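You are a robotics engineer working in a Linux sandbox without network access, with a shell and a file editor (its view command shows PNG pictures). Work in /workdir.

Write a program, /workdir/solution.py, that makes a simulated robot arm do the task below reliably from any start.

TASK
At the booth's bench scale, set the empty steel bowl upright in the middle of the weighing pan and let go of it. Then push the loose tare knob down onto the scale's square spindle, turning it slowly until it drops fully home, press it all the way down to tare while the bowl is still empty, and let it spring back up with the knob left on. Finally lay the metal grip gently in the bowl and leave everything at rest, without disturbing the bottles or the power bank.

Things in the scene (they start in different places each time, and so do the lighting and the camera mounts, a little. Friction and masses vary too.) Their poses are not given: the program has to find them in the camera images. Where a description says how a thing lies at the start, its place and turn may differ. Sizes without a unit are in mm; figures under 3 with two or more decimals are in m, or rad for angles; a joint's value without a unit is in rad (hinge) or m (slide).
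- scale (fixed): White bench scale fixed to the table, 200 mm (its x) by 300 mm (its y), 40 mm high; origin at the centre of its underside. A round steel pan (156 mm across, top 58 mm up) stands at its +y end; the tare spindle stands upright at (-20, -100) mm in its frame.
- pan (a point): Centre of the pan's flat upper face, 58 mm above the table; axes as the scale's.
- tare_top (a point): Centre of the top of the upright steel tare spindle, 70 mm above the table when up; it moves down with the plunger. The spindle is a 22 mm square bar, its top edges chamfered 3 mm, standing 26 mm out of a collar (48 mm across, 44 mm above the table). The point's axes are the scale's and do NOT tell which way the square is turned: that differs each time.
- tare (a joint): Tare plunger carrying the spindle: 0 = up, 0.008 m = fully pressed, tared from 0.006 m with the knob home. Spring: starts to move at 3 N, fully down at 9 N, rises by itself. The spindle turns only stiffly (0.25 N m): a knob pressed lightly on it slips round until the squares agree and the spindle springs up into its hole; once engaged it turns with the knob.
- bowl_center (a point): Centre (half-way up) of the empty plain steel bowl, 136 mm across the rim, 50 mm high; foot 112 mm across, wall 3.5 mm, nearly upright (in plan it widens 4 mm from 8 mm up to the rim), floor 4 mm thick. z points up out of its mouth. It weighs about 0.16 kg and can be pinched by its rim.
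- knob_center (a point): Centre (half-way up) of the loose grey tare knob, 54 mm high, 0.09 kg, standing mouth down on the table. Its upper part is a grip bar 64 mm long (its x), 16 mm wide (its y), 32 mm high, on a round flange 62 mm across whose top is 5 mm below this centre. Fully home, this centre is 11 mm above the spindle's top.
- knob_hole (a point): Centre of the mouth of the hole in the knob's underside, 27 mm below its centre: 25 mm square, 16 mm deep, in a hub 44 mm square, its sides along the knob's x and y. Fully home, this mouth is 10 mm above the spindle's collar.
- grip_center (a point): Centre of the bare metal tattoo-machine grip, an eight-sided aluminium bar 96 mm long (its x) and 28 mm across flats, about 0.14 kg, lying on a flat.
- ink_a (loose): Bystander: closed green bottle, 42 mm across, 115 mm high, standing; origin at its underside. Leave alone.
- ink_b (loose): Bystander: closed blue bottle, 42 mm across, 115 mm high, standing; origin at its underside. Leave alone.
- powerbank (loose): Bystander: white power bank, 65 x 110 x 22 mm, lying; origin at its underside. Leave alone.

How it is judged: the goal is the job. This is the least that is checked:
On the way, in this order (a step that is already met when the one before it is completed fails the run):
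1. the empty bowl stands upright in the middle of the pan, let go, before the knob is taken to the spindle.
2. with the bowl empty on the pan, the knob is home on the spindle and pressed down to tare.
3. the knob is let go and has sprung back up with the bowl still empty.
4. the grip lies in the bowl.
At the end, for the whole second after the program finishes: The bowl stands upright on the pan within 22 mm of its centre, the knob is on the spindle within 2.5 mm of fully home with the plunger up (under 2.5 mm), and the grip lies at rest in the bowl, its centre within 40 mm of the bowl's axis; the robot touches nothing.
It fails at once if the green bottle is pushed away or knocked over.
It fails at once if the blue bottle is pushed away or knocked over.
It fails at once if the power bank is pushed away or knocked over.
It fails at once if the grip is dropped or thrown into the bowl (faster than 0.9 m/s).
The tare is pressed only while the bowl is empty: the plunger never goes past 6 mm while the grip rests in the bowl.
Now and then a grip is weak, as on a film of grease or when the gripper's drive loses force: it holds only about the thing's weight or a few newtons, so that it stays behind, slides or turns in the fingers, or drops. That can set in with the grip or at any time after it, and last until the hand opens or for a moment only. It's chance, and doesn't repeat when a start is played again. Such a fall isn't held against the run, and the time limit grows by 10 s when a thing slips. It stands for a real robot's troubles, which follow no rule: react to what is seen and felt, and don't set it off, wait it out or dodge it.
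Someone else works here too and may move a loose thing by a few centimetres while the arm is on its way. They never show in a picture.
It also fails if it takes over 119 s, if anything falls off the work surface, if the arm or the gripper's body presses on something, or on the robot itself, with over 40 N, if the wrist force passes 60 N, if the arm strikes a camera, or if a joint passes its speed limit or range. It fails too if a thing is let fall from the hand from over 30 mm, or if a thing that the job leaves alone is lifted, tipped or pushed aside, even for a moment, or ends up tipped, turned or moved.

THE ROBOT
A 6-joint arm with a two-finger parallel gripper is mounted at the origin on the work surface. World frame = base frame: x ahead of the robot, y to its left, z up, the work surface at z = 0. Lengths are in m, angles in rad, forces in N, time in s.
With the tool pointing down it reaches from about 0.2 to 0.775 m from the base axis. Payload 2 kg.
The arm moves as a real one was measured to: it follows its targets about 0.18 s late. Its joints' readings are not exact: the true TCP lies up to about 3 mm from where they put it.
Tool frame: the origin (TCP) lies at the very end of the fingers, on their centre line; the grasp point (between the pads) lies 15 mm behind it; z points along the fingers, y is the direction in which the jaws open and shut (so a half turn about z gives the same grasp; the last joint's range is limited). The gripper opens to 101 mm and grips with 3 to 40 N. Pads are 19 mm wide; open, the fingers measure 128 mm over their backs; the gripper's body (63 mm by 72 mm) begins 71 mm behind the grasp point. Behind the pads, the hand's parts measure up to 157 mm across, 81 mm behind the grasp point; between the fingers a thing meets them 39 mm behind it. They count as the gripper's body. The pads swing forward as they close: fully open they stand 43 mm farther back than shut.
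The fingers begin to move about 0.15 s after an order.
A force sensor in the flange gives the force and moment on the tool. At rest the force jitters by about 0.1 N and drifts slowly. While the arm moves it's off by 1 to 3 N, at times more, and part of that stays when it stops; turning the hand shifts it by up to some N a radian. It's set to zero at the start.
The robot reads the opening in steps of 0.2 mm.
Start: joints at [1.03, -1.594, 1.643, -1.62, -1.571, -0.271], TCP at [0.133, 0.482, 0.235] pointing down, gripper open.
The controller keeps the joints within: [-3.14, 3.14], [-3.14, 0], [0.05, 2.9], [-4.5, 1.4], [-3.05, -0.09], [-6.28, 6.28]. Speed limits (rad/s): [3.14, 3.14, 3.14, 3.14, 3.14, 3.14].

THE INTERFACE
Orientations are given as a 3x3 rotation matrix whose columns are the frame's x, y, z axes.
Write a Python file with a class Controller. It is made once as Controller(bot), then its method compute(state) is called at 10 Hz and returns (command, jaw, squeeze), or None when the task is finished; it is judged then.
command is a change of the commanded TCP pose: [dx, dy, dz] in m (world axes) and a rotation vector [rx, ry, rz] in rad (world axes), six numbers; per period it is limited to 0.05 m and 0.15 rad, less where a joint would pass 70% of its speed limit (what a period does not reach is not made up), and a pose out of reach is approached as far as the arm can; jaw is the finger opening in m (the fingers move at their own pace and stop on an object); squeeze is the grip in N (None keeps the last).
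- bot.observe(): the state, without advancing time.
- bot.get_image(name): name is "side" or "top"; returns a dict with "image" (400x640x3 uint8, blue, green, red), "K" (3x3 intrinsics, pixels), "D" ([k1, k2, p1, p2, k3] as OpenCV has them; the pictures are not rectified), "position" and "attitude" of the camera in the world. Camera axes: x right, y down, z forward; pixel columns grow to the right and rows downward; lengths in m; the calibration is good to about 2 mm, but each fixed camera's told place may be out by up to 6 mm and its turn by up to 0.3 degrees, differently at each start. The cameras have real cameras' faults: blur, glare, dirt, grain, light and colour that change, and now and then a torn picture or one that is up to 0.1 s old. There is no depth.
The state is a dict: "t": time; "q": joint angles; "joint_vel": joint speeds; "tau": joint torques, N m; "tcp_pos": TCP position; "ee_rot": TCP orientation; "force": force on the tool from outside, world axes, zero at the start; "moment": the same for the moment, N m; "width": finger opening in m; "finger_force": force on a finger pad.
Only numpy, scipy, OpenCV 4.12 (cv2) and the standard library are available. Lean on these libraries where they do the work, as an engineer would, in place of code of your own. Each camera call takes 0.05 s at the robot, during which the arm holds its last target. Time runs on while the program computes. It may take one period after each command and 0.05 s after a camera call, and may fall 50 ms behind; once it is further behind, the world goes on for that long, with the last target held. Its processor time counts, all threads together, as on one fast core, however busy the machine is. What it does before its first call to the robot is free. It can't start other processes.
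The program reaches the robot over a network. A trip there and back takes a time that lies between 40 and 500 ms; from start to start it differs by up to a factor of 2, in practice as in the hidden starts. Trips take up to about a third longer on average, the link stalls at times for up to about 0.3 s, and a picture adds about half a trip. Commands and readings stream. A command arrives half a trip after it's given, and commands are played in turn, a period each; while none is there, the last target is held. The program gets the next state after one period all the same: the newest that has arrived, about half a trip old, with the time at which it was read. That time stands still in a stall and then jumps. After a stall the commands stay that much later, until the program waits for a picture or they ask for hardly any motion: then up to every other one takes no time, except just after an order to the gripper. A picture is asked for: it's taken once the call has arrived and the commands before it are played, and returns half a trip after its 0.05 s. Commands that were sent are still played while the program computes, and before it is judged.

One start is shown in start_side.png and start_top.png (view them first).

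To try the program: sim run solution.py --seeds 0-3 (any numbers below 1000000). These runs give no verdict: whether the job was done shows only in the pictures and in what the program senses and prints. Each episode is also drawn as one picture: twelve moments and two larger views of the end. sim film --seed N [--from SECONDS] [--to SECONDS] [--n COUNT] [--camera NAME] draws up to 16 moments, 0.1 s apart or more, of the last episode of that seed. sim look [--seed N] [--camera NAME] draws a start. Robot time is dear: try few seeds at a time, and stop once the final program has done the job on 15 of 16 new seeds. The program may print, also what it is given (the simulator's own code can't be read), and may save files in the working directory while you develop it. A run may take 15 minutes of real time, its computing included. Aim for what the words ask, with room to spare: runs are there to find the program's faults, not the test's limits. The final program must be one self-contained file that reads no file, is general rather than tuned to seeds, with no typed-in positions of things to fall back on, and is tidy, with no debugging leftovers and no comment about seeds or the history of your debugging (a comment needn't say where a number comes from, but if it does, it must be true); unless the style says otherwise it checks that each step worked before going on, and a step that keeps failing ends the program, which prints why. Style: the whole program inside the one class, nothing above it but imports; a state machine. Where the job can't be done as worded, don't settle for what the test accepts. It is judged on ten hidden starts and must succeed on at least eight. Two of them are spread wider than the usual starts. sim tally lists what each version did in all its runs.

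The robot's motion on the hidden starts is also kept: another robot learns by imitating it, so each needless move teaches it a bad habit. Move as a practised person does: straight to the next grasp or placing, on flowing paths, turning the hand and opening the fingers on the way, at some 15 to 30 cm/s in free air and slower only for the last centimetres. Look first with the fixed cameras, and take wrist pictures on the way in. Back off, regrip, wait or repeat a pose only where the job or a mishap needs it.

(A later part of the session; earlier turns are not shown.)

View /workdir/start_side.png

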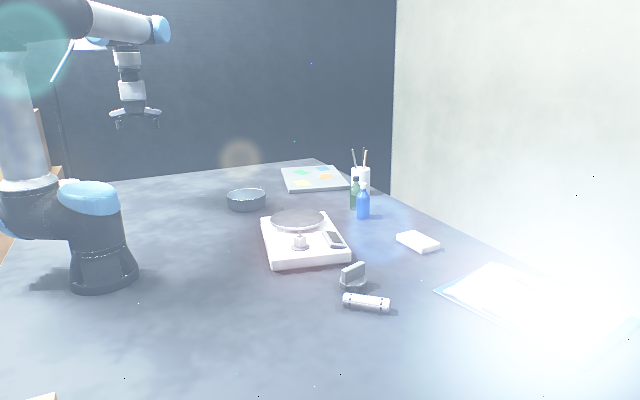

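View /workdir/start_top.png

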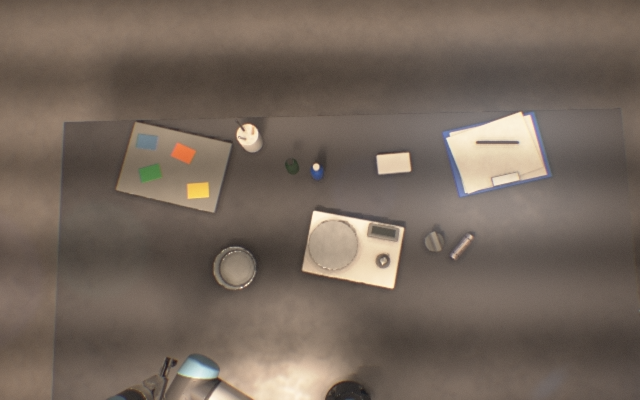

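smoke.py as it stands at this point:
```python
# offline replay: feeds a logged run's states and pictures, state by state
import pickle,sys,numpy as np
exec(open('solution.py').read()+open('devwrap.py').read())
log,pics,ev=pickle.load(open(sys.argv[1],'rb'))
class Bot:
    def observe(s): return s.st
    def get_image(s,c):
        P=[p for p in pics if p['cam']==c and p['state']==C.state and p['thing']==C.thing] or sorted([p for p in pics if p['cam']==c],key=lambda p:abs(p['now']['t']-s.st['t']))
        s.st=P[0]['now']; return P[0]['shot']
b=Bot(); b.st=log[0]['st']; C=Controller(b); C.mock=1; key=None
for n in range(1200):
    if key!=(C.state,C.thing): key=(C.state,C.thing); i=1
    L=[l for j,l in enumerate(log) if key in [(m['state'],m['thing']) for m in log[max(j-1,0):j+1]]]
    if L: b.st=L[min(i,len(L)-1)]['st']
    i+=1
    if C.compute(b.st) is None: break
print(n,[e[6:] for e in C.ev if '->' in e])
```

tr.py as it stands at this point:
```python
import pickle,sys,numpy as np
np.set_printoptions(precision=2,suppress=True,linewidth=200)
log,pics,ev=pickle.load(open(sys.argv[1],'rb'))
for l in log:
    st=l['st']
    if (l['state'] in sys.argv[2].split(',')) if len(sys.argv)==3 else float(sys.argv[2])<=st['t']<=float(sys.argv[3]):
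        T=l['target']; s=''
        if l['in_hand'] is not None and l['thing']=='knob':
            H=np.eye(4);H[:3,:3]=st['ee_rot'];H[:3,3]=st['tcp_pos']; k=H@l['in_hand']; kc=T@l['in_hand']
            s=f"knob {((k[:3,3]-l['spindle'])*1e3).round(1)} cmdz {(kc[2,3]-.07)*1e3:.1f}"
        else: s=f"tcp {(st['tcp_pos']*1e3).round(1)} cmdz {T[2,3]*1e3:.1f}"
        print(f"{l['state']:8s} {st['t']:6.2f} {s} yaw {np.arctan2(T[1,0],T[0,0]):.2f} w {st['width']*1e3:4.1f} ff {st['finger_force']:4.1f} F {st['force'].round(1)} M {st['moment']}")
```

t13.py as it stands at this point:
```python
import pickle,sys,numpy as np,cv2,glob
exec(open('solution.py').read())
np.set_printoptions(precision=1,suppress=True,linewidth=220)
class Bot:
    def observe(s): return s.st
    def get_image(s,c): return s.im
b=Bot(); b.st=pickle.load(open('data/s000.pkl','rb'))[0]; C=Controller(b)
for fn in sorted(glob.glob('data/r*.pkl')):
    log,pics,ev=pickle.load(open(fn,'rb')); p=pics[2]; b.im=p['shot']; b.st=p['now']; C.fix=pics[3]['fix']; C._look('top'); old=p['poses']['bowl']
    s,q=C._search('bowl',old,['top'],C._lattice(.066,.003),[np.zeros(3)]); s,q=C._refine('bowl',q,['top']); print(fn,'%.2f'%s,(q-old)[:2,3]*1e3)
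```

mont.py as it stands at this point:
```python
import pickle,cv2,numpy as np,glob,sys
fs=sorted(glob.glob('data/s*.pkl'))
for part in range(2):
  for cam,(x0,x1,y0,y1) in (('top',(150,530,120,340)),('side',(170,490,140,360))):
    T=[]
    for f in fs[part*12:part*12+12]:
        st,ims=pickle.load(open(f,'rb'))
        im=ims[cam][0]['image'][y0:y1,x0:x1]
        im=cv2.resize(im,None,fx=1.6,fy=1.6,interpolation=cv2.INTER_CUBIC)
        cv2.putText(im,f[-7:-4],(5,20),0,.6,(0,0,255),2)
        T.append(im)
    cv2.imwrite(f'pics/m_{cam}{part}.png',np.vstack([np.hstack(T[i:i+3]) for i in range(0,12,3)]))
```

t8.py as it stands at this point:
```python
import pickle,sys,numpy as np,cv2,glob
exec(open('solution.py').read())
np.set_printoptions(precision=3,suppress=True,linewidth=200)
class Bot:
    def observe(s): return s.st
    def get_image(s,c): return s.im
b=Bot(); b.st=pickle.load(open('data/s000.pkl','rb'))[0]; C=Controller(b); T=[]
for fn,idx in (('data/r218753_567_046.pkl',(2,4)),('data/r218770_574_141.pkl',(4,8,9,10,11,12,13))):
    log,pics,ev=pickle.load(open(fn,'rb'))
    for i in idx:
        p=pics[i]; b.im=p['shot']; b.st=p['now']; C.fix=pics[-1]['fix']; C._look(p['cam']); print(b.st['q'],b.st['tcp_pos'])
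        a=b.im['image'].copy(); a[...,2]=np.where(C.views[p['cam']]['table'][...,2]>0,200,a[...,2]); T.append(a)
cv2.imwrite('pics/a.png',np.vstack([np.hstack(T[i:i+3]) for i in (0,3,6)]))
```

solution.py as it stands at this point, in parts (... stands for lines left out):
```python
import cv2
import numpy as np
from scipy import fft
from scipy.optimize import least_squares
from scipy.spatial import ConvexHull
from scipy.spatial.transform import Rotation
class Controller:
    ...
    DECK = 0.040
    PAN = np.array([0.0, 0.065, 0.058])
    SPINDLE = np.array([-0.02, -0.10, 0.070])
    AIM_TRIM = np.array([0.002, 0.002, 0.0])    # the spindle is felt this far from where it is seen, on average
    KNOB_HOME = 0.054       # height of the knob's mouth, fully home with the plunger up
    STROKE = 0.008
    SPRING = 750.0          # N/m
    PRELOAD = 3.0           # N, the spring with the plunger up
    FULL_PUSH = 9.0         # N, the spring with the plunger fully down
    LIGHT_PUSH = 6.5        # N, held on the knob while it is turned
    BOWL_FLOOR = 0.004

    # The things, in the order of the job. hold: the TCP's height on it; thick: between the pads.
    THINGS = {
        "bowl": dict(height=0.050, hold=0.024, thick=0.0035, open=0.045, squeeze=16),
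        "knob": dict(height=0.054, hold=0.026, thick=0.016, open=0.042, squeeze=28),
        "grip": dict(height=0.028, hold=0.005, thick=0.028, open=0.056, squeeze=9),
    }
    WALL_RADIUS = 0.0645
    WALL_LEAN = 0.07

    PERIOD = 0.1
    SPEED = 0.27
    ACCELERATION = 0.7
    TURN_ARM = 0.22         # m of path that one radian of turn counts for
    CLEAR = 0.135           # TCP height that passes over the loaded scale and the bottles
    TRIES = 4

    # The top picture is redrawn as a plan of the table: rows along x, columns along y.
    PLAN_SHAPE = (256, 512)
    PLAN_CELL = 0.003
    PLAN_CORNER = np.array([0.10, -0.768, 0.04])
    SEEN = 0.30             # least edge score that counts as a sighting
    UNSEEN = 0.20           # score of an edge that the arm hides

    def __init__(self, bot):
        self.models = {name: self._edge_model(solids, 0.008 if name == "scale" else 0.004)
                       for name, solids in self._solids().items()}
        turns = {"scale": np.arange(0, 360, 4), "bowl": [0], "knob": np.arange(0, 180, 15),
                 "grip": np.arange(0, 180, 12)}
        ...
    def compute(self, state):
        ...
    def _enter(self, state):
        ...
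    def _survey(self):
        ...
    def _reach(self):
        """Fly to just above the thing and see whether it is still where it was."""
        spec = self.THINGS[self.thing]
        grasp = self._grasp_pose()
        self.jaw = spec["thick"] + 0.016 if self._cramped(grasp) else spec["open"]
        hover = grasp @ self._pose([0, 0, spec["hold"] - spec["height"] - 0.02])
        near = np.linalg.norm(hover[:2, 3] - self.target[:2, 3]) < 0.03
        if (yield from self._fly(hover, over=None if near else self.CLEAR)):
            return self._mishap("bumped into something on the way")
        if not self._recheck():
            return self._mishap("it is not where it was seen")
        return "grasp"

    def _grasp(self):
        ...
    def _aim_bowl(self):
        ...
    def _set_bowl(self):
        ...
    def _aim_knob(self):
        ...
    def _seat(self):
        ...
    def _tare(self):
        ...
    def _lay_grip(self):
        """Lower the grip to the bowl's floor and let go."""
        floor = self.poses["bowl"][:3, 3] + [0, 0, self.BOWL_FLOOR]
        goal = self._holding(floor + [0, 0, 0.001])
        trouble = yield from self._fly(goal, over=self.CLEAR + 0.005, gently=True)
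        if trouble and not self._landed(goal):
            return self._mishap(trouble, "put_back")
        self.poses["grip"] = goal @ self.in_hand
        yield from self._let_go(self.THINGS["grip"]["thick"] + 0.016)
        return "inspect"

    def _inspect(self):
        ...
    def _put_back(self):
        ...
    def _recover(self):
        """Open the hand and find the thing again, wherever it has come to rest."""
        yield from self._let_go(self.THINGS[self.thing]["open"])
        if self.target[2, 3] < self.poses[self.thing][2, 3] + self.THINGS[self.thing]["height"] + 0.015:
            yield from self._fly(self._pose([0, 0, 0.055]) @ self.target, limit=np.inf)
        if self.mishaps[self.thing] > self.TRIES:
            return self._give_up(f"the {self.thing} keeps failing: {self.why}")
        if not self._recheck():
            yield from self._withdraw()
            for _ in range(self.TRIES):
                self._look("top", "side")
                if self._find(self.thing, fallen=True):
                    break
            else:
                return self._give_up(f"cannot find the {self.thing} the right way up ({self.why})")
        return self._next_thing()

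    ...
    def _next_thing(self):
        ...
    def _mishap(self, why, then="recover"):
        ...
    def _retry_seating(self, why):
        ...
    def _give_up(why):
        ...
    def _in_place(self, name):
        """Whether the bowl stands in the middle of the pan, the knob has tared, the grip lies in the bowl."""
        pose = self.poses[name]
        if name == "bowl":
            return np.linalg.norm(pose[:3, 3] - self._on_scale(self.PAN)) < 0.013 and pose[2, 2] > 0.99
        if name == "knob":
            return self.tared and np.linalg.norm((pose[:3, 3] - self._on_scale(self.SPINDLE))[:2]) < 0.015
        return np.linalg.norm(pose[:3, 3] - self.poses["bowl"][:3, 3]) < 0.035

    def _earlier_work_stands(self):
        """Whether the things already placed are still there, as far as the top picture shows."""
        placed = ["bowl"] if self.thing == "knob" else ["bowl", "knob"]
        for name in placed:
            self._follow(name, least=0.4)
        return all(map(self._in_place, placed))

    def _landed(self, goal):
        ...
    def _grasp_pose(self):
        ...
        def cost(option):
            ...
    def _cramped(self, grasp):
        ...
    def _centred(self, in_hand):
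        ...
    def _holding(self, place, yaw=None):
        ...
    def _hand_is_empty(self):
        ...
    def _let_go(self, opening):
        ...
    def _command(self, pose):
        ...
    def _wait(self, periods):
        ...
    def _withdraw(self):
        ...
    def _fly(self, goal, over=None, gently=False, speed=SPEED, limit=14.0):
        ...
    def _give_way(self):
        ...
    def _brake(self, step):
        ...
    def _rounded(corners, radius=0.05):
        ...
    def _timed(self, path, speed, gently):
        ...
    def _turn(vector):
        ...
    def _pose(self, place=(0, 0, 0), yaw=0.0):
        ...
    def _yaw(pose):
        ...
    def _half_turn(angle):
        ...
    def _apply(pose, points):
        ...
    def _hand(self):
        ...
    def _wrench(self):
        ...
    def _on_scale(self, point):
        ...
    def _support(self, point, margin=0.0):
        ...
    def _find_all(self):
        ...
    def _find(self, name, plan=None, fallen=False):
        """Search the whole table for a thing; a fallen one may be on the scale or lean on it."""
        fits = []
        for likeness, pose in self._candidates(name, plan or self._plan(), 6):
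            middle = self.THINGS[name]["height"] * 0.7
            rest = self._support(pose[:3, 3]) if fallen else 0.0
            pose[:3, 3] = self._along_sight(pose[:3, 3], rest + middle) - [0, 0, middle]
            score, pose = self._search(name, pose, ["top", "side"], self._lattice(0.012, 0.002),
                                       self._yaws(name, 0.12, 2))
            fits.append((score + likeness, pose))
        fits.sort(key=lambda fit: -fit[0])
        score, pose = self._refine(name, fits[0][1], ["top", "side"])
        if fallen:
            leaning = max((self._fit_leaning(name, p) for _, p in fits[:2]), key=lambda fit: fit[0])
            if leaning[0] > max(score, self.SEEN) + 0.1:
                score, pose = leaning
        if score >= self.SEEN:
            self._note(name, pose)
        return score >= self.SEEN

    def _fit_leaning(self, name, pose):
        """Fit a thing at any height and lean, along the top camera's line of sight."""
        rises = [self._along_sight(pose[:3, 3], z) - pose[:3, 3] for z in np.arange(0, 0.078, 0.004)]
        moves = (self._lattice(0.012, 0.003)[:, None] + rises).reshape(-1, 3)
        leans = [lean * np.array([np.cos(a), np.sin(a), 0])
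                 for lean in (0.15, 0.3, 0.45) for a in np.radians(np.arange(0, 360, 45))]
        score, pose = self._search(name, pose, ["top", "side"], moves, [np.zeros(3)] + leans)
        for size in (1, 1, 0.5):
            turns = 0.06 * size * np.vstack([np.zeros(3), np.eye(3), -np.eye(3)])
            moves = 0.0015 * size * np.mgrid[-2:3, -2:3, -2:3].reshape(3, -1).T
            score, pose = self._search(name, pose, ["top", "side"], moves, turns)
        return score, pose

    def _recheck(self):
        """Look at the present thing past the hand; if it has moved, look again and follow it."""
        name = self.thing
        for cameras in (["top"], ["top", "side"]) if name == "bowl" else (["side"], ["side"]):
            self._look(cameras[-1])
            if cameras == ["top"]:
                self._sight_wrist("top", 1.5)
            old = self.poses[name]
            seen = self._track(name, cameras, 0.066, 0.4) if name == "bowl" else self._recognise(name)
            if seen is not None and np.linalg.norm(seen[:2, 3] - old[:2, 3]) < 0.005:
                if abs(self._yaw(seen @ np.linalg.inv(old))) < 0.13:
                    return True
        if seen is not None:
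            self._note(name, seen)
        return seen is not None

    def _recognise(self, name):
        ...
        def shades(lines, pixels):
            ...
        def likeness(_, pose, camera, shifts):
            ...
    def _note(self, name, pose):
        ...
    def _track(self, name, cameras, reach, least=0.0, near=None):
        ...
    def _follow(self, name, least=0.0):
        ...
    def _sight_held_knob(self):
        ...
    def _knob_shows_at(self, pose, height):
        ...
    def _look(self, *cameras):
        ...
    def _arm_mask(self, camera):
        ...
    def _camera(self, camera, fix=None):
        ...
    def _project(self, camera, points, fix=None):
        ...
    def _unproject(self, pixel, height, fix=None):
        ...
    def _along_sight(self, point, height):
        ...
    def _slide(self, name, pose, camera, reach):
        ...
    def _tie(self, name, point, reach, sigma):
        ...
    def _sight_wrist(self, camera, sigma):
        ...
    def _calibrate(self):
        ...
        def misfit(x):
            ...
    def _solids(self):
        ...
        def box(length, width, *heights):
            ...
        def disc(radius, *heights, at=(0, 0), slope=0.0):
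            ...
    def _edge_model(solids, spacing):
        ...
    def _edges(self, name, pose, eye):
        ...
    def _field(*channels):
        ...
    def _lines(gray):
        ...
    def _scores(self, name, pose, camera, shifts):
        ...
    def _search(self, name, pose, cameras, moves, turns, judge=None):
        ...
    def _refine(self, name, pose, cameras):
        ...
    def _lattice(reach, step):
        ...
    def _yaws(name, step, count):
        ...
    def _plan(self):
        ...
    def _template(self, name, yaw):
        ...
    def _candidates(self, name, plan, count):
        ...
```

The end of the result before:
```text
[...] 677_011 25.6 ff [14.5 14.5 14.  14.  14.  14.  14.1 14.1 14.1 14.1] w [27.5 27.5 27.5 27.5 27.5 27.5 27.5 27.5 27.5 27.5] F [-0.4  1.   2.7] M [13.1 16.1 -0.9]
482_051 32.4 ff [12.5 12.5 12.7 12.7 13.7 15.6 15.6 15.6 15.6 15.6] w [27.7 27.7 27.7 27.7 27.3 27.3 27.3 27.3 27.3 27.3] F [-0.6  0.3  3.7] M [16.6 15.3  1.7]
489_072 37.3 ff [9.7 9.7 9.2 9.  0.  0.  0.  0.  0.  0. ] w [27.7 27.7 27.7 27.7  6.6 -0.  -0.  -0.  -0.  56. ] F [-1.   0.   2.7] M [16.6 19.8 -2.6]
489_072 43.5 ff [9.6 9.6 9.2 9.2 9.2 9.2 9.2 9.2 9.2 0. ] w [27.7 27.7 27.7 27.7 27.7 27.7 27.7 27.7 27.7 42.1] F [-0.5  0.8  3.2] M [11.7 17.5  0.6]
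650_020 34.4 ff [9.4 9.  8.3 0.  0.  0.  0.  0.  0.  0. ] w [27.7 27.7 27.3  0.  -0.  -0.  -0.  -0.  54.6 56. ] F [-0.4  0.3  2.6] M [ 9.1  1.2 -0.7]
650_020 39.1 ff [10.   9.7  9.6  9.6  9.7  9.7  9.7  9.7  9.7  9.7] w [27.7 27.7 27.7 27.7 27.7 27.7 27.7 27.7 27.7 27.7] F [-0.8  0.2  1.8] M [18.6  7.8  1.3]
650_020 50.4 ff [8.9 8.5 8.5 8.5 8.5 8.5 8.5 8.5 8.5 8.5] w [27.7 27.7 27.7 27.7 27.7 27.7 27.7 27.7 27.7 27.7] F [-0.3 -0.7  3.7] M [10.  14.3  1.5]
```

```bash
cd /workdir && python3 - <<'E'
s=open('solution.py').read()
def R(a,b):
    global s
    assert s.count(a)==1,(a,s.count(a))
    s=s.replace(a,b)
R("open=0.056, squeeze=9","open=0.056, squeeze=12")
R("floor + [0, 0, 0.001]","floor + [0, 0, 0.0015]")
R('''    # The things, in the order of the job. hold: the TCP's height on it; thick: between the pads.
''','''    # The things, in the order of the job. foot: half its length on the table; hold: the TCP's height on it;
    # thick: its size between the pads; open: the jaw on the way to it.
''')
R('dict(height=0.050, hold','dict(height=0.050, foot=0.056, hold')
R('dict(height=0.054, hold','dict(height=0.054, foot=0.022, hold')
R('dict(height=0.028, hold','dict(height=0.028, foot=0.048, hold')
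R('''        if fallen:
            leaning = max((self._fit_leaning(name, p) for _, p in fits[:2]), key=lambda fit: fit[0])
            if leaning[0] > max(score, self.SEEN) + 0.1:
                score, pose = leaning
''','''        foot = self.THINGS[name]["foot"]
        for _, start in fits[:2] if fallen else []:
            if self._support(start[:3, 3], foot) > self._support(start[:3, 3], -foot) or start[2, 3] > 0:
                leaning = self._fit_leaning(name, start)
                if leaning[0] > max(score, self.SEEN) + 0.1:
                    score, pose = leaning
''')
old=s[s.index('        leans = [lean * np.array'):s.index('    def _recheck')]
R(old,'''        about = [90, 270] if name == "grip" else np.arange(0, 360, 45)      # the grip's roll does not count
        axes = np.array([pose[:3, :3] @ [np.cos(a), np.sin(a), 0] for a in np.radians(about)])
        leans = np.vstack([np.zeros(3), 0.15 * axes, 0.3 * axes, 0.45 * axes])
        score, pose = self._search(name, pose, ["top", "side"], moves, leans)
        for size in (1, 1, 0.5):
            turns = size * np.vstack([0.06 * axes, self._yaws(name, 0.06, 1)])
            moves = 0.0015 * size * np.mgrid[-2:3, -2:3, -2:3].reshape(3, -1).T
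            score, pose = self._search(name, pose, ["top", "side"], moves, turns)
        return score, pose

''')
open('solution.py','w').write(s)
E
cat > t18.py <<'E'
import pickle,sys,numpy as np,cv2,glob,time
cv2.setNumThreads(1)
exec(open('solution.py').read())
np.set_printoptions(precision=2,suppress=True,linewidth=220)
class Bot:
    def observe(s): return s.st
    def get_image(s,c): return s.im[c]
b=Bot(); b.st=pickle.load(open('data/s000.pkl','rb'))[0]; C=Controller(b)
for fn in sorted(glob.glob('data/r*.pkl')):
    log,pics,ev=pickle.load(open(fn,'rb'))
    for p,q in zip(pics,pics[1:]):
        if not(p['state']==q['state'] and p['state'] in('inspect','recover') and p['cam']=='top' and q['cam']=='side' and p['now']['tcp_pos'][2]>.17): continue
        b.st=p['now']; b.im={'top':p['shot'],'side':q['shot']}; C.fix=p['fix']; C._look('top','side'); out=[]
        for n in (C.THINGS if p['state']=='inspect' else [p['thing']]):
            C.poses={k:v.copy() for k,v in p['poses'].items()}; t=time.process_time(); ok=C._find(n,fallen=True); t=time.process_time()-t
            sc=np.mean([C._scores(n,C.poses[n],c,np.zeros((1,2)))[0] for c in('top','side')])
            out.append(f"{n} {ok and ((C.poses[n]-p['poses'][n])[:3,3]*1e3).round()} tilt {np.arccos(min(1,C.poses[n][2,2])):.2f} s {sc:.2f} t {t:.1f}")
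        print(fn[-11:-4],p['state'],' | '.join(out))
E
OMP_NUM_THREADS=1 python3 t18.py
```

```text
567_046 recover bowl [ 0.  0. -0.] tilt 0.00 s 0.87 t 0.0
567_046 recover bowl [-0. -0. -0.] tilt 0.00 s 0.87 t 0.0
567_046 recover bowl [-0. -0. -0.] tilt 0.00 s 0.87 t 0.0
567_046 recover bowl [-0. -0. -0.] tilt 0.00 s 0.87 t 0.0
574_141 recover bowl [11. 20. -0.] tilt 0.00 s 0.64 t 1.4
574_141 inspect bowl [-0.  3. -0.] tilt 0.00 s 0.62 t 1.4 | knob [ 0. -1.  1.] tilt 0.03 s 0.74 t 1.2 | grip False tilt 0.00 s 0.26 t 0.5
605_031 inspect bowl [-3.  3. -0.] tilt 0.00 s 0.70 t 1.4 | knob [2. 1. 1.] tilt 0.06 s 0.64 t 1.0 | grip [-3.  3. -2.] tilt 0.06 s 0.42 t 0.4
498_128 recover bowl [-5. -6. -0.] tilt 0.00 s 0.43 t 0.8
498_128 recover bowl [-1. 10. -0.] tilt 0.00 s 0.42 t 1.5
498_128 recover bowl [ 3. 11. -0.] tilt 0.00 s 0.43 t 1.5
498_128 recover bowl [-1. 10. -0.] tilt 0.00 s 0.42 t 1.5
515_093 inspect bowl [-1. -0. -0.] tilt 0.00 s 0.78 t 1.6 | knob [ 0. -2.  0.] tilt 0.03 s 0.79 t 1.1 | grip False tilt 0.00 s 0.31 t 0.4
576_082 inspect bowl [ 1.  1. -0.] tilt 0.00 s 0.72 t 1.5 | knob [-1. -2.  2.] tilt 0.03 s 0.60 t 1.4 | grip False tilt 0.00 s 0.28 t 0.6
568_044 inspect bowl [ 0.  1. -0.] tilt 0.00 s 0.67 t 1.5 | knob [ 0. -1.  1.] tilt 0.00 s 0.63 t 1.1 | grip False tilt 0.00 s 0.26 t 0.4
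498_126 inspect bowl [-0.  0. -0.] tilt 0.00 s 0.52 t 1.5 | knob [2. 4. 1.] tilt 0.11 s 0.64 t 1.2 | grip False tilt 0.00 s 0.26 t 0.6
575_081 inspect bowl [ 0.  0. -3.] tilt 0.00 s 0.80 t 1.8 | knob [ 0. -2.  2.] tilt 0.03 s 0.61 t 1.4 | grip False tilt 0.00 s 0.31 t 0.6
614_113 inspect bowl [-0. -0. -0.] tilt 0.00 s 0.62 t 1.5 | knob [1. 2. 0.] tilt 0.06 s 0.64 t 1.1 | grip [ 6.  1. -4.] tilt 0.00 s 0.33 t 0.5
627_104 inspect bowl [ 1. -1.  1.] tilt 0.06 s 0.81 t 1.8 | knob [-8. -4.  1.] tilt 0.00 s 0.58 t 1.2 | grip False tilt 0.00 s 0.31 t 0.5
638_111 inspect bowl [-0. -0. -0.] tilt 0.00 s 0.65 t 1.8 | knob [-5. -1.  1.] tilt 0.06 s 0.55 t 1.4 | grip [  7.   4. -49.] tilt 0.00 s 0.47 t 0.6
601_071 inspect bowl [-0.  0. -0.] tilt 0.00 s 0.63 t 1.8 | knob [-1. -3. -0.] tilt 0.03 s 0.63 t 1.5 | grip False tilt 0.00 s 0.24 t 0.6
642_035 recover bowl [ 170. -141.   -0.] tilt 0.00 s 0.74 t 0.7
642_035 recover knob False tilt 0.00 s -0.01 t 1.4
642_035 recover knob False tilt 0.00 s -0.01 t 1.1
642_035 recover knob False tilt 0.00 s -0.01 t 1.1
642_035 recover knob False tilt 0.00 s -0.01 t 1.1
489_072 recover bowl [-128. -241.   -0.] tilt 0.00 s 0.67 t 0.0
489_072 recover grip [-148.  -80.    0.] tilt 0.00 s 0.54 t 0.4
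650_020 recover bowl [-44. -20.  -0.] tilt 0.00 s 0.93 t 0.0
650_020 recover grip [139. 204.   0.] tilt 0.00 s 0.49 t 0.5
```

```bash
cd /workdir && cat > t19.py <<'E'
import pickle,sys,numpy as np,cv2,glob,time
cv2.setNumThreads(1)
exec(open('solution.py').read())
np.set_printoptions(precision=2,suppress=True,linewidth=220)
class Bot:
    def observe(s): return s.st
    def get_image(s,c): return s.im[c]
b=Bot(); b.st=pickle.load(open('data/s000.pkl','rb'))[0]; C=Controller(b); R={'inspect':[],'grasp':[]}
for fn in sorted(glob.glob('data/r*.pkl')):
    log,pics,ev=pickle.load(open(fn,'rb'))
    for p in pics:
        if p['cam']=='top' and p['thing']=='grip' and p['state'] in R:
            b.st=p['now']; b.im={'top':p['shot']}; C.fix=p['fix']; C._look('top')
            floor=C._pose(p['poses']['bowl'][:3,3]+[0,0,.004])
            s,pose=C._search('grip',floor,['top'],C._lattice(.039,.003),C._yaws('grip',.15,10)); s,pose=C._refine('grip',pose,['top'])
            R[p['state']].append(s)
for k in R: print(k,np.sort(R[k]))
E
OMP_NUM_THREADS=1 python3 t19.py
```

```text
inspect [0.49 0.5  0.51 0.52 0.53 0.57 0.57 0.58 0.58 0.59 0.59 0.61 0.61 0.61 0.62 0.64]
grasp [0.27 0.28 0.28 0.28 0.29 0.29 0.29 0.29 0.29 0.3  0.31 0.31 0.31 0.31 0.31 0.31 0.31 0.31 0.31 0.32 0.34 0.34 0.34]
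```

```bash
cd /workdir && python3 - <<'E'
s=open('solution.py').read()
def R(a,b):
    global s
    assert s.count(a)==1,(a,s.count(a))
    s=s.replace(a,b)
R('''                if self._find(self.thing, fallen=True):
''','''                if (self.thing == "grip" and self._find_grip_in_bowl()) or self._find(self.thing, fallen=True):
''')
R('''                leaning = self._fit_leaning(name, start)
                if leaning[0] > max(score, self.SEEN) + 0.1:
                    score, pose = leaning
''','''                better, leaning = self._fit_leaning(name, start)
                possible = leaning[2, 3] > self._support(leaning[:3, 3], -foot) - 0.005
                if possible and better > max(score, self.SEEN) + 0.1:
                    score, pose = better, leaning
''')
R('''    def _fit_leaning(self''','''    def _find_grip_in_bowl(self):
        floor = self._pose([0, 0, self.BOWL_FLOOR]) @ self.poses["bowl"]
        _, pose = self._search("grip", floor, ["top"], self._lattice(0.039, 0.003), self._yaws("grip", 0.15, 10))
        score, pose = self._refine("grip", pose, ["top"])
        if score > self.PLAIN:
            self.poses["grip"] = pose
        return score > self.PLAIN

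    def _fit_leaning(self''')
R('''    UNSEEN = 0.20 ''','''    PLAIN = 0.41            # the same where other edges might pass for the thing's
    UNSEEN = 0.20 ''')
R("self._follow(name, least=0.4)","self._follow(name, self.PLAIN)")
R("self._track(name, cameras, 0.066, 0.4)","self._track(name, cameras, 0.066, self.PLAIN)")
R("np.linalg.norm(pose[:3, 3] - self.poses[\"bowl\"][:3, 3]) < 0.035","np.linalg.norm(pose[:3, 3] - self.poses[\"bowl\"][:3, 3]) < 0.04")
open('solution.py','w').write(s)
E
cat > t20.py <<'E'
import pickle,glob,time,numpy as np,cv2
cv2.setNumThreads(1)
exec(open('solution.py').read())
np.set_printoptions(precision=3,suppress=True,linewidth=200)
class Bot:
    def observe(s): return s.st
    def get_image(s,c): return s.ims[c][0]
b=Bot(); T=[]
for fn in sorted(glob.glob('data/s*.pkl')):
    b.st,b.ims=pickle.load(open(fn,'rb')); C=Controller(b); C._look('top','side'); C._find_all()
    X,Y=np.meshgrid(np.arange(.95,.25,-.003),np.arange(.62,-.55,-.003),indexing='ij')
    px=C._project('top',np.stack([X,Y,0*X+.06],-1)).reshape(*X.shape,2).astype(np.float32)
    a=cv2.remap(C.views['top']['image'],px,None,cv2.INTER_LINEAR); a=(255*(a/255.)**(np.log(.4)/np.log(a.mean()/255))).astype(np.uint8)
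    P=lambda p:(int((.62-p[1])/.003),int((.95-p[0])/.003))
    b0,b1=C.poses['bowl'][:3,3],C._on_scale(C.PAN); d=(b1-b0)[:2]; n=np.array([d[1],-d[0],0])/np.linalg.norm(d)*.069
    for s in(1,-1): cv2.line(a,P(b0+s*n),P(b1+s*n),(0,0,255))
    cv2.line(a,P(C.poses['knob'][:3,3]),P(C._on_scale(C.SPINDLE)),(0,255,0)); cv2.line(a,P(C.poses['grip'][:3,3]),P(b1),(0,255,255))
    T.append(a)
cv2.imwrite('pics/a.png',np.vstack([np.hstack(T[i:i+4]) for i in range(0,24,4)]))
E
OMP_NUM_THREADS=1 python3 t20.py
```

View /workdir/pics/a.png

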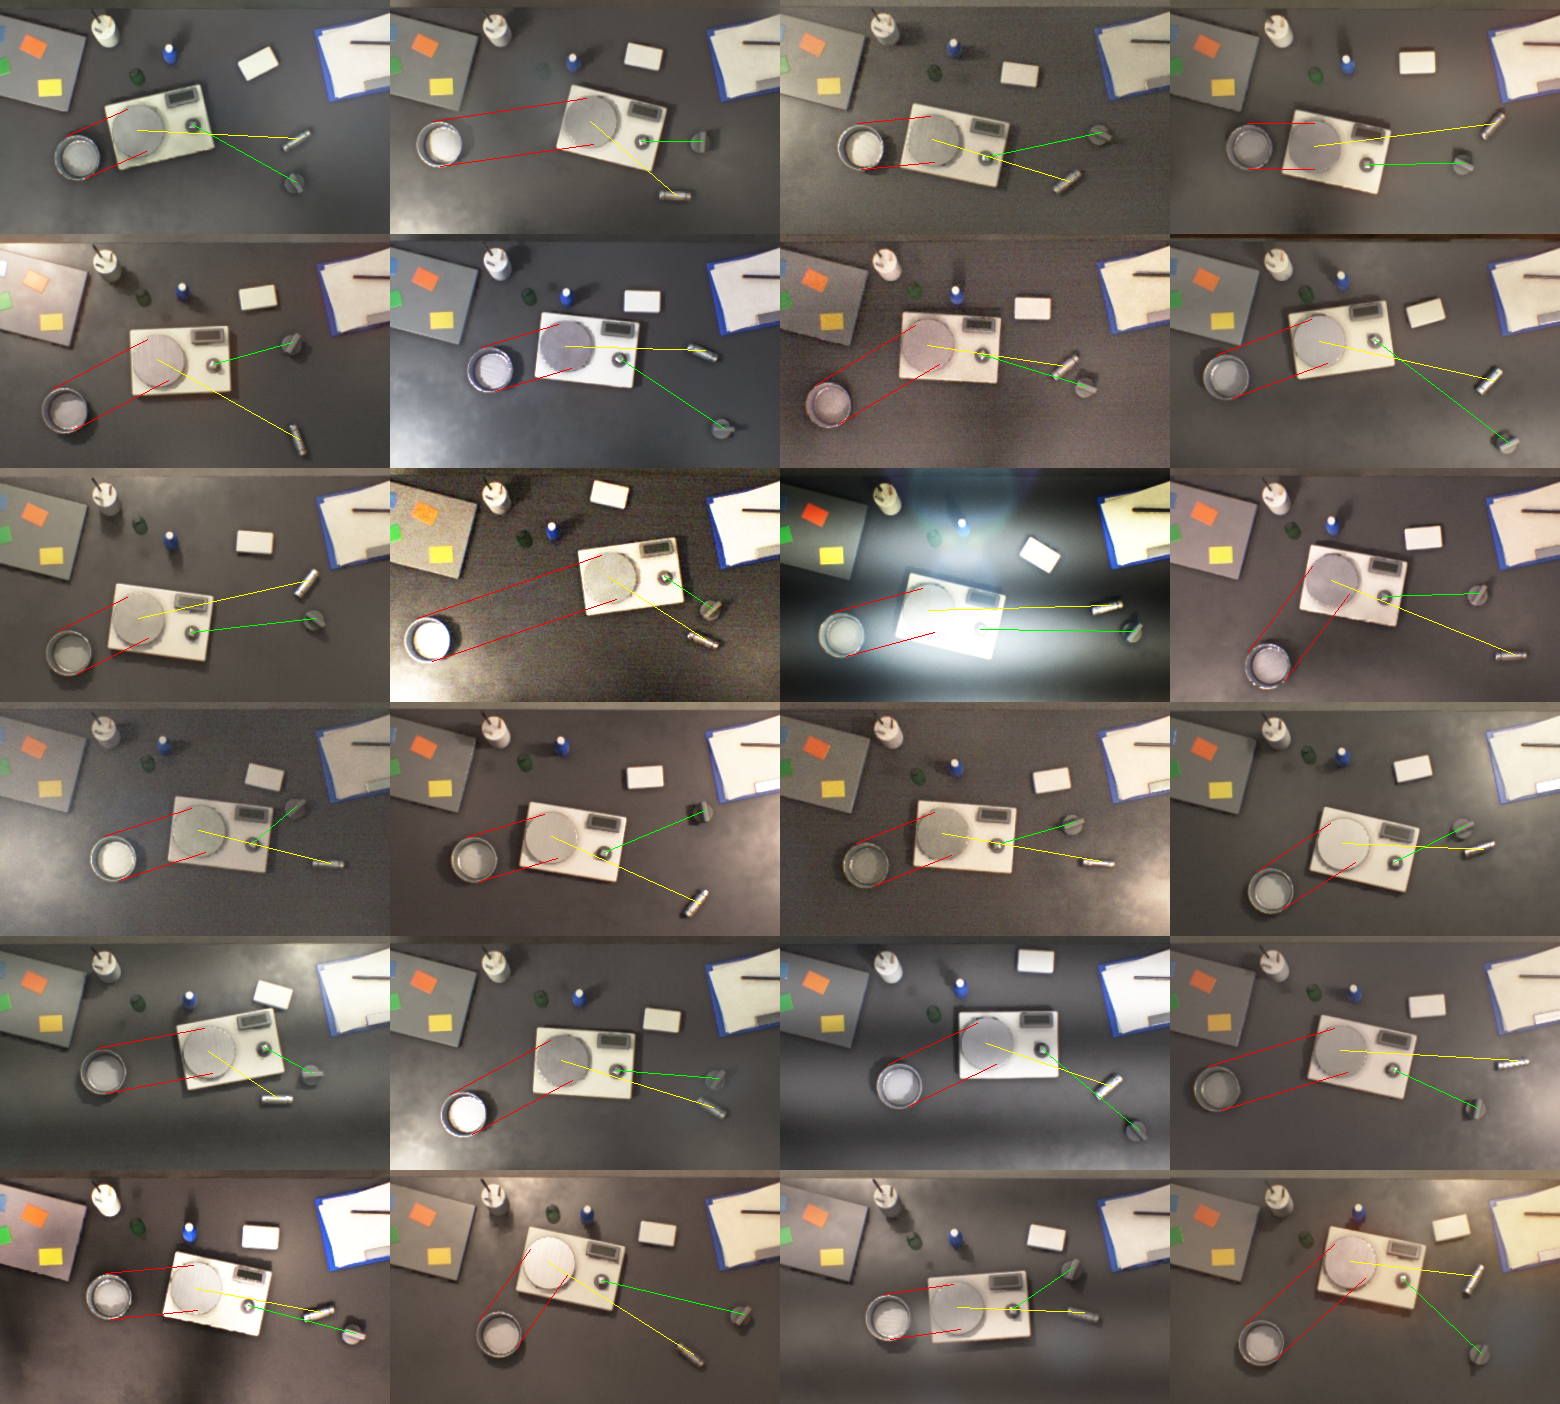

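```bash
cd /workdir && python3 - <<'E'
s=open('solution.py').read()
def R(a,b):
    global s
    assert s.count(a)==1,(a,s.count(a))
    s=s.replace(a,b)
R('''        if not self._recheck():
            yield from self._withdraw()
''','''        if self.mishaps[self.thing] > 1 or not self._recheck() or self._may_lean(self.thing, self.poses[self.thing]):
            yield from self._withdraw()
''')
R('''        foot = self.THINGS[name]["foot"]
        for _, start in fits[:2] if fallen else []:
            if self._support(start[:3, 3], foot) > self._support(start[:3, 3], -foot) or start[2, 3] > 0:
                better, leaning = self._fit_leaning(name, start)
                possible = leaning[2, 3] > self._support(leaning[:3, 3], -foot) - 0.005
''','''        for _, start in fits[:2] if fallen else []:
            if self._may_lean(name, start):
                better, leaning = self._fit_leaning(name, start)
                possible = leaning[2, 3] > self._support(leaning[:3, 3], -self.THINGS[name]["foot"]) - 0.005
''')
R('''    def _fit_leaning(self''','''    def _may_lean(self, name, pose):
        """Whether a thing is on the scale or overlaps it."""
        return self._support(pose[:3, 3], self.THINGS[name]["foot"]) > 0

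    def _fit_leaning(self''')
open('solution.py','w').write(s)
E
cat > inject2.py <<'E'

Logged=Controller
class Controller(Logged):
    def _holding(s,place,yaw=None):
        if s.thing=='bowl' and not s.mishaps['bowl']: place=place+s.poses['scale'][:3,:3]@[-0.035,0.075,0]
        return Logged._holding(s,place,yaw)
E
cat solution.py devwrap.py inject2.py > devi.py; OMP_NUM_THREADS=1 python3 smoke.py data/r220311_677_011.pkl | head -3; sim run devi.py --seeds 106
```

```text
Done.
data/r221130_677_011.pkl {'bowl': 0, 'knob': 0, 'grip': 0} bowl off [ 0.6 -1.5  0. ]
 12.9    like knob 0.98 [0. 0.] -0.00
seed 106: ran (44.87 s, 1.46 s of it while the program computed)
  peaks (forces smoothed over 0.04 s; joint_speed as a share of its limit): {'wrist_N': 17.68, 'joint_speed': 0.36}
  printed:
    bowl: it does not stand in the middle of the pan
    Done.
    data/r221139_629_108.pkl {'bowl': 1, 'knob': 0, 'grip': 0} bowl off [ 2.2 -2.   0. ]
      9.6 -> recover bowl it does not stand in the middle of the pan
     14.0    lean bowl 0.59 [0.5417 0.096  0.0211] [0.0287 0.2955 0.9549]
     24.5    like knob 0.92 [0. 0.] -0.00
     28.4    held 0.49 [ 1. -0.  2.] tilt 0.00
     31.3    SEAT err [0.2 1.3]
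     33.6    SEAT stop -24.1
     36.2    like grip 0.94 [0. 0.] 0.00
     43.3    fit bowl ['top'] 0.77 [ 0.6345 -0.0437  0.058 ] d [0. 0. 0.] dyaw -0.00
     43.3    fit knob ['top'] 0.81 [ 0.6096 -0.2075  0.054 ] d [0. 0. 0.] dyaw -0.00
     43.3    fit grip ['top'] 0.48 [ 0.634  -0.0447  0.0635] d [-0.5 -1.   0. ] dyaw 0.00
seed 106 drawn, picture: /workdir/pics/film_52_106.png
1 run
```

View /workdir/pics/film_52_106.png

```bash
cd /workdir && python3 tr.py data/r221139_629_108.pkl tare | cut -c1-130; python3 -c "
import pickle
log,pics,ev=pickle.load(open('data/r221139_629_108.pkl','rb')); print('\n'.join(e for e in ev if 7<float(e[:5])<23 and 'spindle' not in e))"
```

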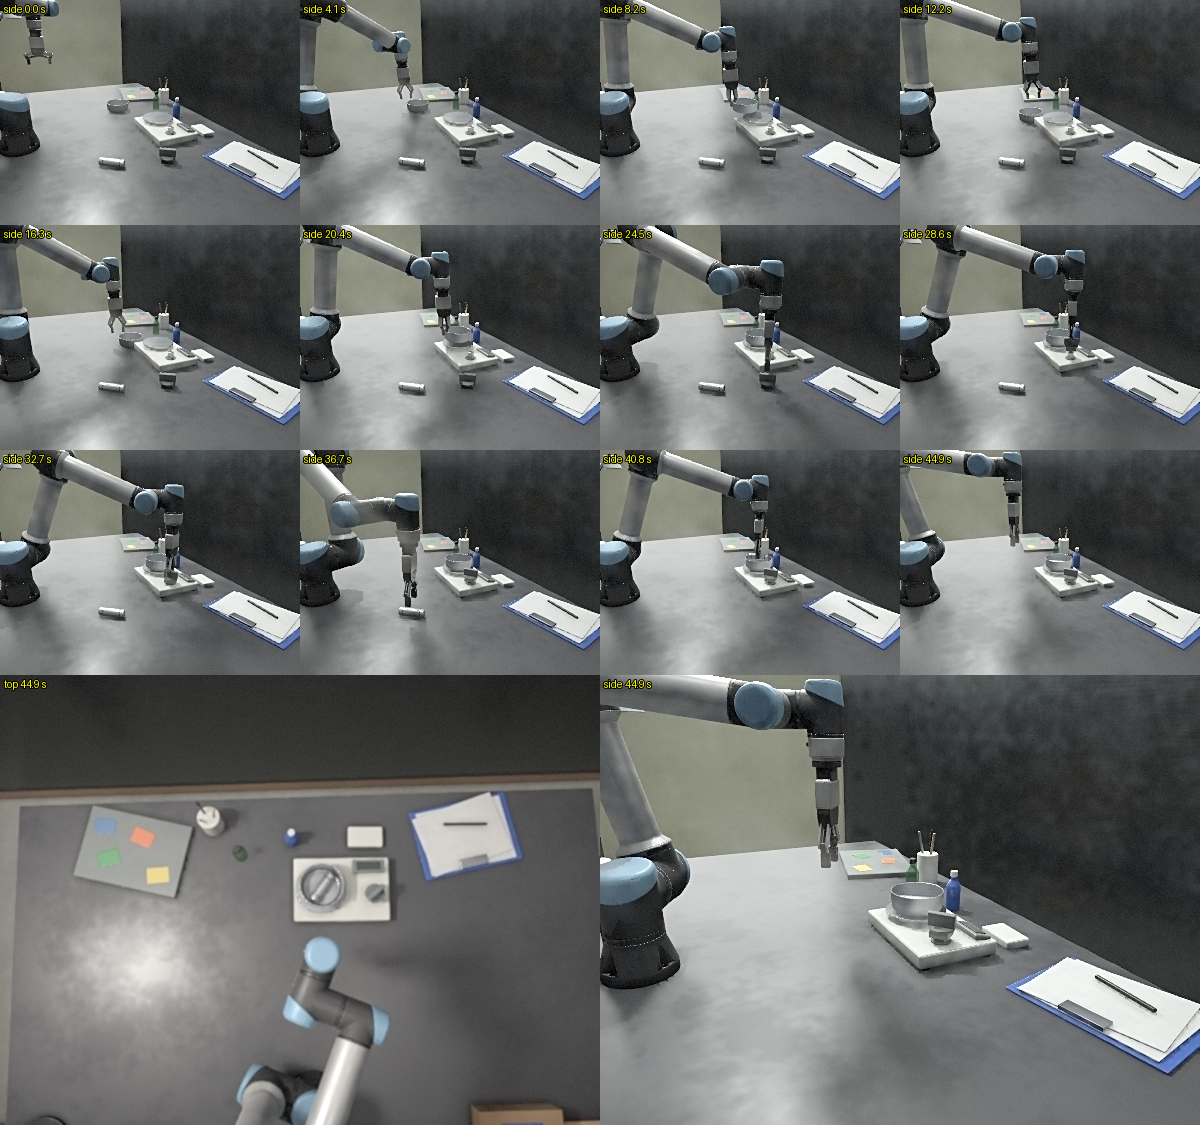

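```text
tare      31.32 knob [  0.2   1.3 -13.9] cmdz -21.6 yaw 2.12 w 15.3 ff 25.9 F [-0.6  1.   1.2] M [ 0.65 -0.32  0.03]
tare      31.42 knob [  0.2   1.2 -14.5] cmdz -23.1 yaw 2.12 w 15.3 ff 25.9 F [-0.6  1.   1.7] M [ 0.68 -0.28  0.05]
tare      31.52 knob [  0.2   1.2 -15.2] cmdz -23.7 yaw 2.12 w 15.3 ff 25.9 F [-0.8  0.8  2.4] M [ 0.71 -0.23  0.06]
tare      31.53 knob [  0.3   1.3 -15.4] cmdz -23.9 yaw 2.12 w 15.3 ff 25.9 F [-1.   0.9  2.4] M [ 0.67 -0.19  0.06]
tare      31.72 knob [  0.5   1.5 -17.8] cmdz -24.0 yaw 2.14 w 15.3 ff 26.2 F [-3.7 -0.4  3.9] M [-0.01  0.58  0.08]
tare      31.82 knob [  0.6   1.6 -19.5] cmdz -24.0 yaw 2.14 w 15.3 ff 26.4 F [-4.7 -1.5  4.6] M [-0.37  0.95  0.06]
tare      31.93 knob [  0.6   1.6 -20.8] cmdz -24.0 yaw 2.15 w 15.3 ff 26.5 F [-5.4 -1.7  6.4] M [-0.53  1.22  0.09]
tare      32.01 knob [  0.7   1.7 -21.8] cmdz -24.0 yaw 2.15 w 15.3 ff 26.6 F [-5.8 -2.8  7.2] M [-0.71  1.36  0.06]
tare      32.12 knob [  0.7   1.7 -22.8] cmdz -24.5 yaw 2.15 w 15.3 ff 26.7 F [-6.3 -3.6  7.9] M [-0.98  1.55  0.06]
tare      32.18 knob [  0.7   1.8 -23. ] cmdz -24.9 yaw 2.15 w 15.3 ff 26.7 F [-6.6 -4.1  7.6] M [-1.07  1.62  0.06]
tare      32.33 knob [  0.7   1.8 -23.3] cmdz -25.2 yaw 2.15 w 15.3 ff 26.8 F [-6.8 -4.4  8. ] M [-1.09  1.6  -0.04]
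tare      32.42 knob [  0.7   1.8 -23.4] cmdz -25.3 yaw 2.15 w 15.3 ff 26.8 F [-6.4 -4.   7.8] M [-1.03  1.51 -0.04]
tare      32.51 knob [  0.7   1.8 -23.4] cmdz -25.4 yaw 2.15 w 15.3 ff 26.8 F [-5.8 -3.8  8. ] M [-0.98  1.44 -0.02]
tare      32.62 knob [  0.7   1.8 -23.5] cmdz -25.4 yaw 2.15 w 15.3 ff 26.8 F [-6.1 -3.2  8.2] M [-0.95  1.44 -0.04]
tare      32.73 knob [  0.7   1.8 -23.8] cmdz -25.4 yaw 2.15 w 15.3 ff 26.8 F [-5.8 -3.5  8.6] M [-0.92  1.43 -0.02]
tare      32.83 knob [  0.8   1.8 -23.9] cmdz -24.1 yaw 2.15 w 15.3 ff 27.3 F [-7.  -2.6 12.5] M [-0.75  1.86 -0.03]
tare      32.92 knob [  0.8   1.8 -24. ] cmdz -21.7 yaw 2.15 w 15.3 ff 27.7 F [-8.2 -1.9 14.7] M [-0.6   2.16 -0.05]
tare      33.00 knob [  0.9   1.8 -24. ] cmdz -19.1 yaw 2.15 w 15.3 ff 27.9 F [-8.3 -2.1 15.8] M [-0.56  2.28 -0.03]
tare      33.10 knob [  0.9   1.7 -24. ] cmdz -16.7 yaw 2.15 w 15.3 ff 28.0 F [-8.9 -1.8 16.5] M [-0.49  2.41 -0.04]
tare      33.21 knob [  0.9   1.7 -24.1] cmdz -15.4 yaw 2.15 w 15.3 ff 28.1 F [-9.  -1.9 17.2] M [-0.44  2.51 -0.04]
tare      33.33 knob [  0.8   1.8 -24. ] cmdz -15.4 yaw 2.15 w 15.3 ff 27.6 F [-7.7 -2.4 13.2] M [-0.62  2.13 -0.03]
tare      33.41 tcp [ 610.5 -204.3   72.4] cmdz 80.6 yaw 2.15 w 15.3 ff 26.8 F [-5.7 -3.3  7.7] M [-0.96  1.39 -0.04]
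tare      33.52 tcp [ 610.5 -204.3   74.2] cmdz 80.6 yaw 2.15 w 15.3 ff 26.6 F [-5.  -3.7  6.5] M [-1.02  1.26 -0.03]
  8.2    slide cap top 0.90 [-0.2  0.3]
  8.2    fit bowl ['top'] 0.62 [0.5935 0.0349 0.0761] d [  58.6 -266.    76.1] dyaw -0.00
  8.2 -> set_bowl bowl 
  9.6    slide cap top 0.85 [ 1.  -0.1]
  9.6    fit bowl ['top'] 0.25 [ 0.5952 -0.0102  0.058 ] d [-36.3  32.    0. ] dyaw 0.00
  9.6 -> recover bowl it does not stand in the middle of the pan
 11.1    slide cap top 0.71 [-2.1  1.1]
 11.1    fit bowl ['top'] 0.20 [ 0.6223 -0.0467  0.058 ] d [-9.2 -4.3  0. ] dyaw -0.00
 11.6    fit bowl ['top', 'side'] 0.17 [0.595  0.0198 0.058 ] d [-36.5  62.2   0. ] dyaw -0.00
 14.0    fit bowl ['top', 'side'] 0.68 [ 0.5462  0.1151 -0.    ] d [-85.3 157.6 -58. ] dyaw -0.00
 14.0    lean bowl 0.59 [0.5417 0.096  0.0211] [0.0287 0.2955 0.9549]
 14.0 -> reach bowl 
 16.3    slide cap top 0.70 [-0.4  0.2]
 16.3    fit bowl ['top'] 0.67 [0.547  0.1153 0.    ] d [0.8 0.3 0. ] dyaw -0.00
 16.3 -> grasp bowl 
 18.0 -> aim_bowl bowl 
 20.1    slide cap top 0.74 [-0.5  0.2]
 20.1    fit bowl ['top'] 0.35 [ 0.6247 -0.0424  0.0761] d [  78.4 -157.1   76.1] dyaw 0.00
 20.1 -> set_bowl bowl 
 21.6    slide cap top 0.76 [1.3 0.1]
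 21.6    fit bowl ['top'] 0.45 [ 0.6366 -0.0436  0.058 ] d [ 4.8 -2.   0. ] dyaw -0.00
 21.6 -> reach knob
```

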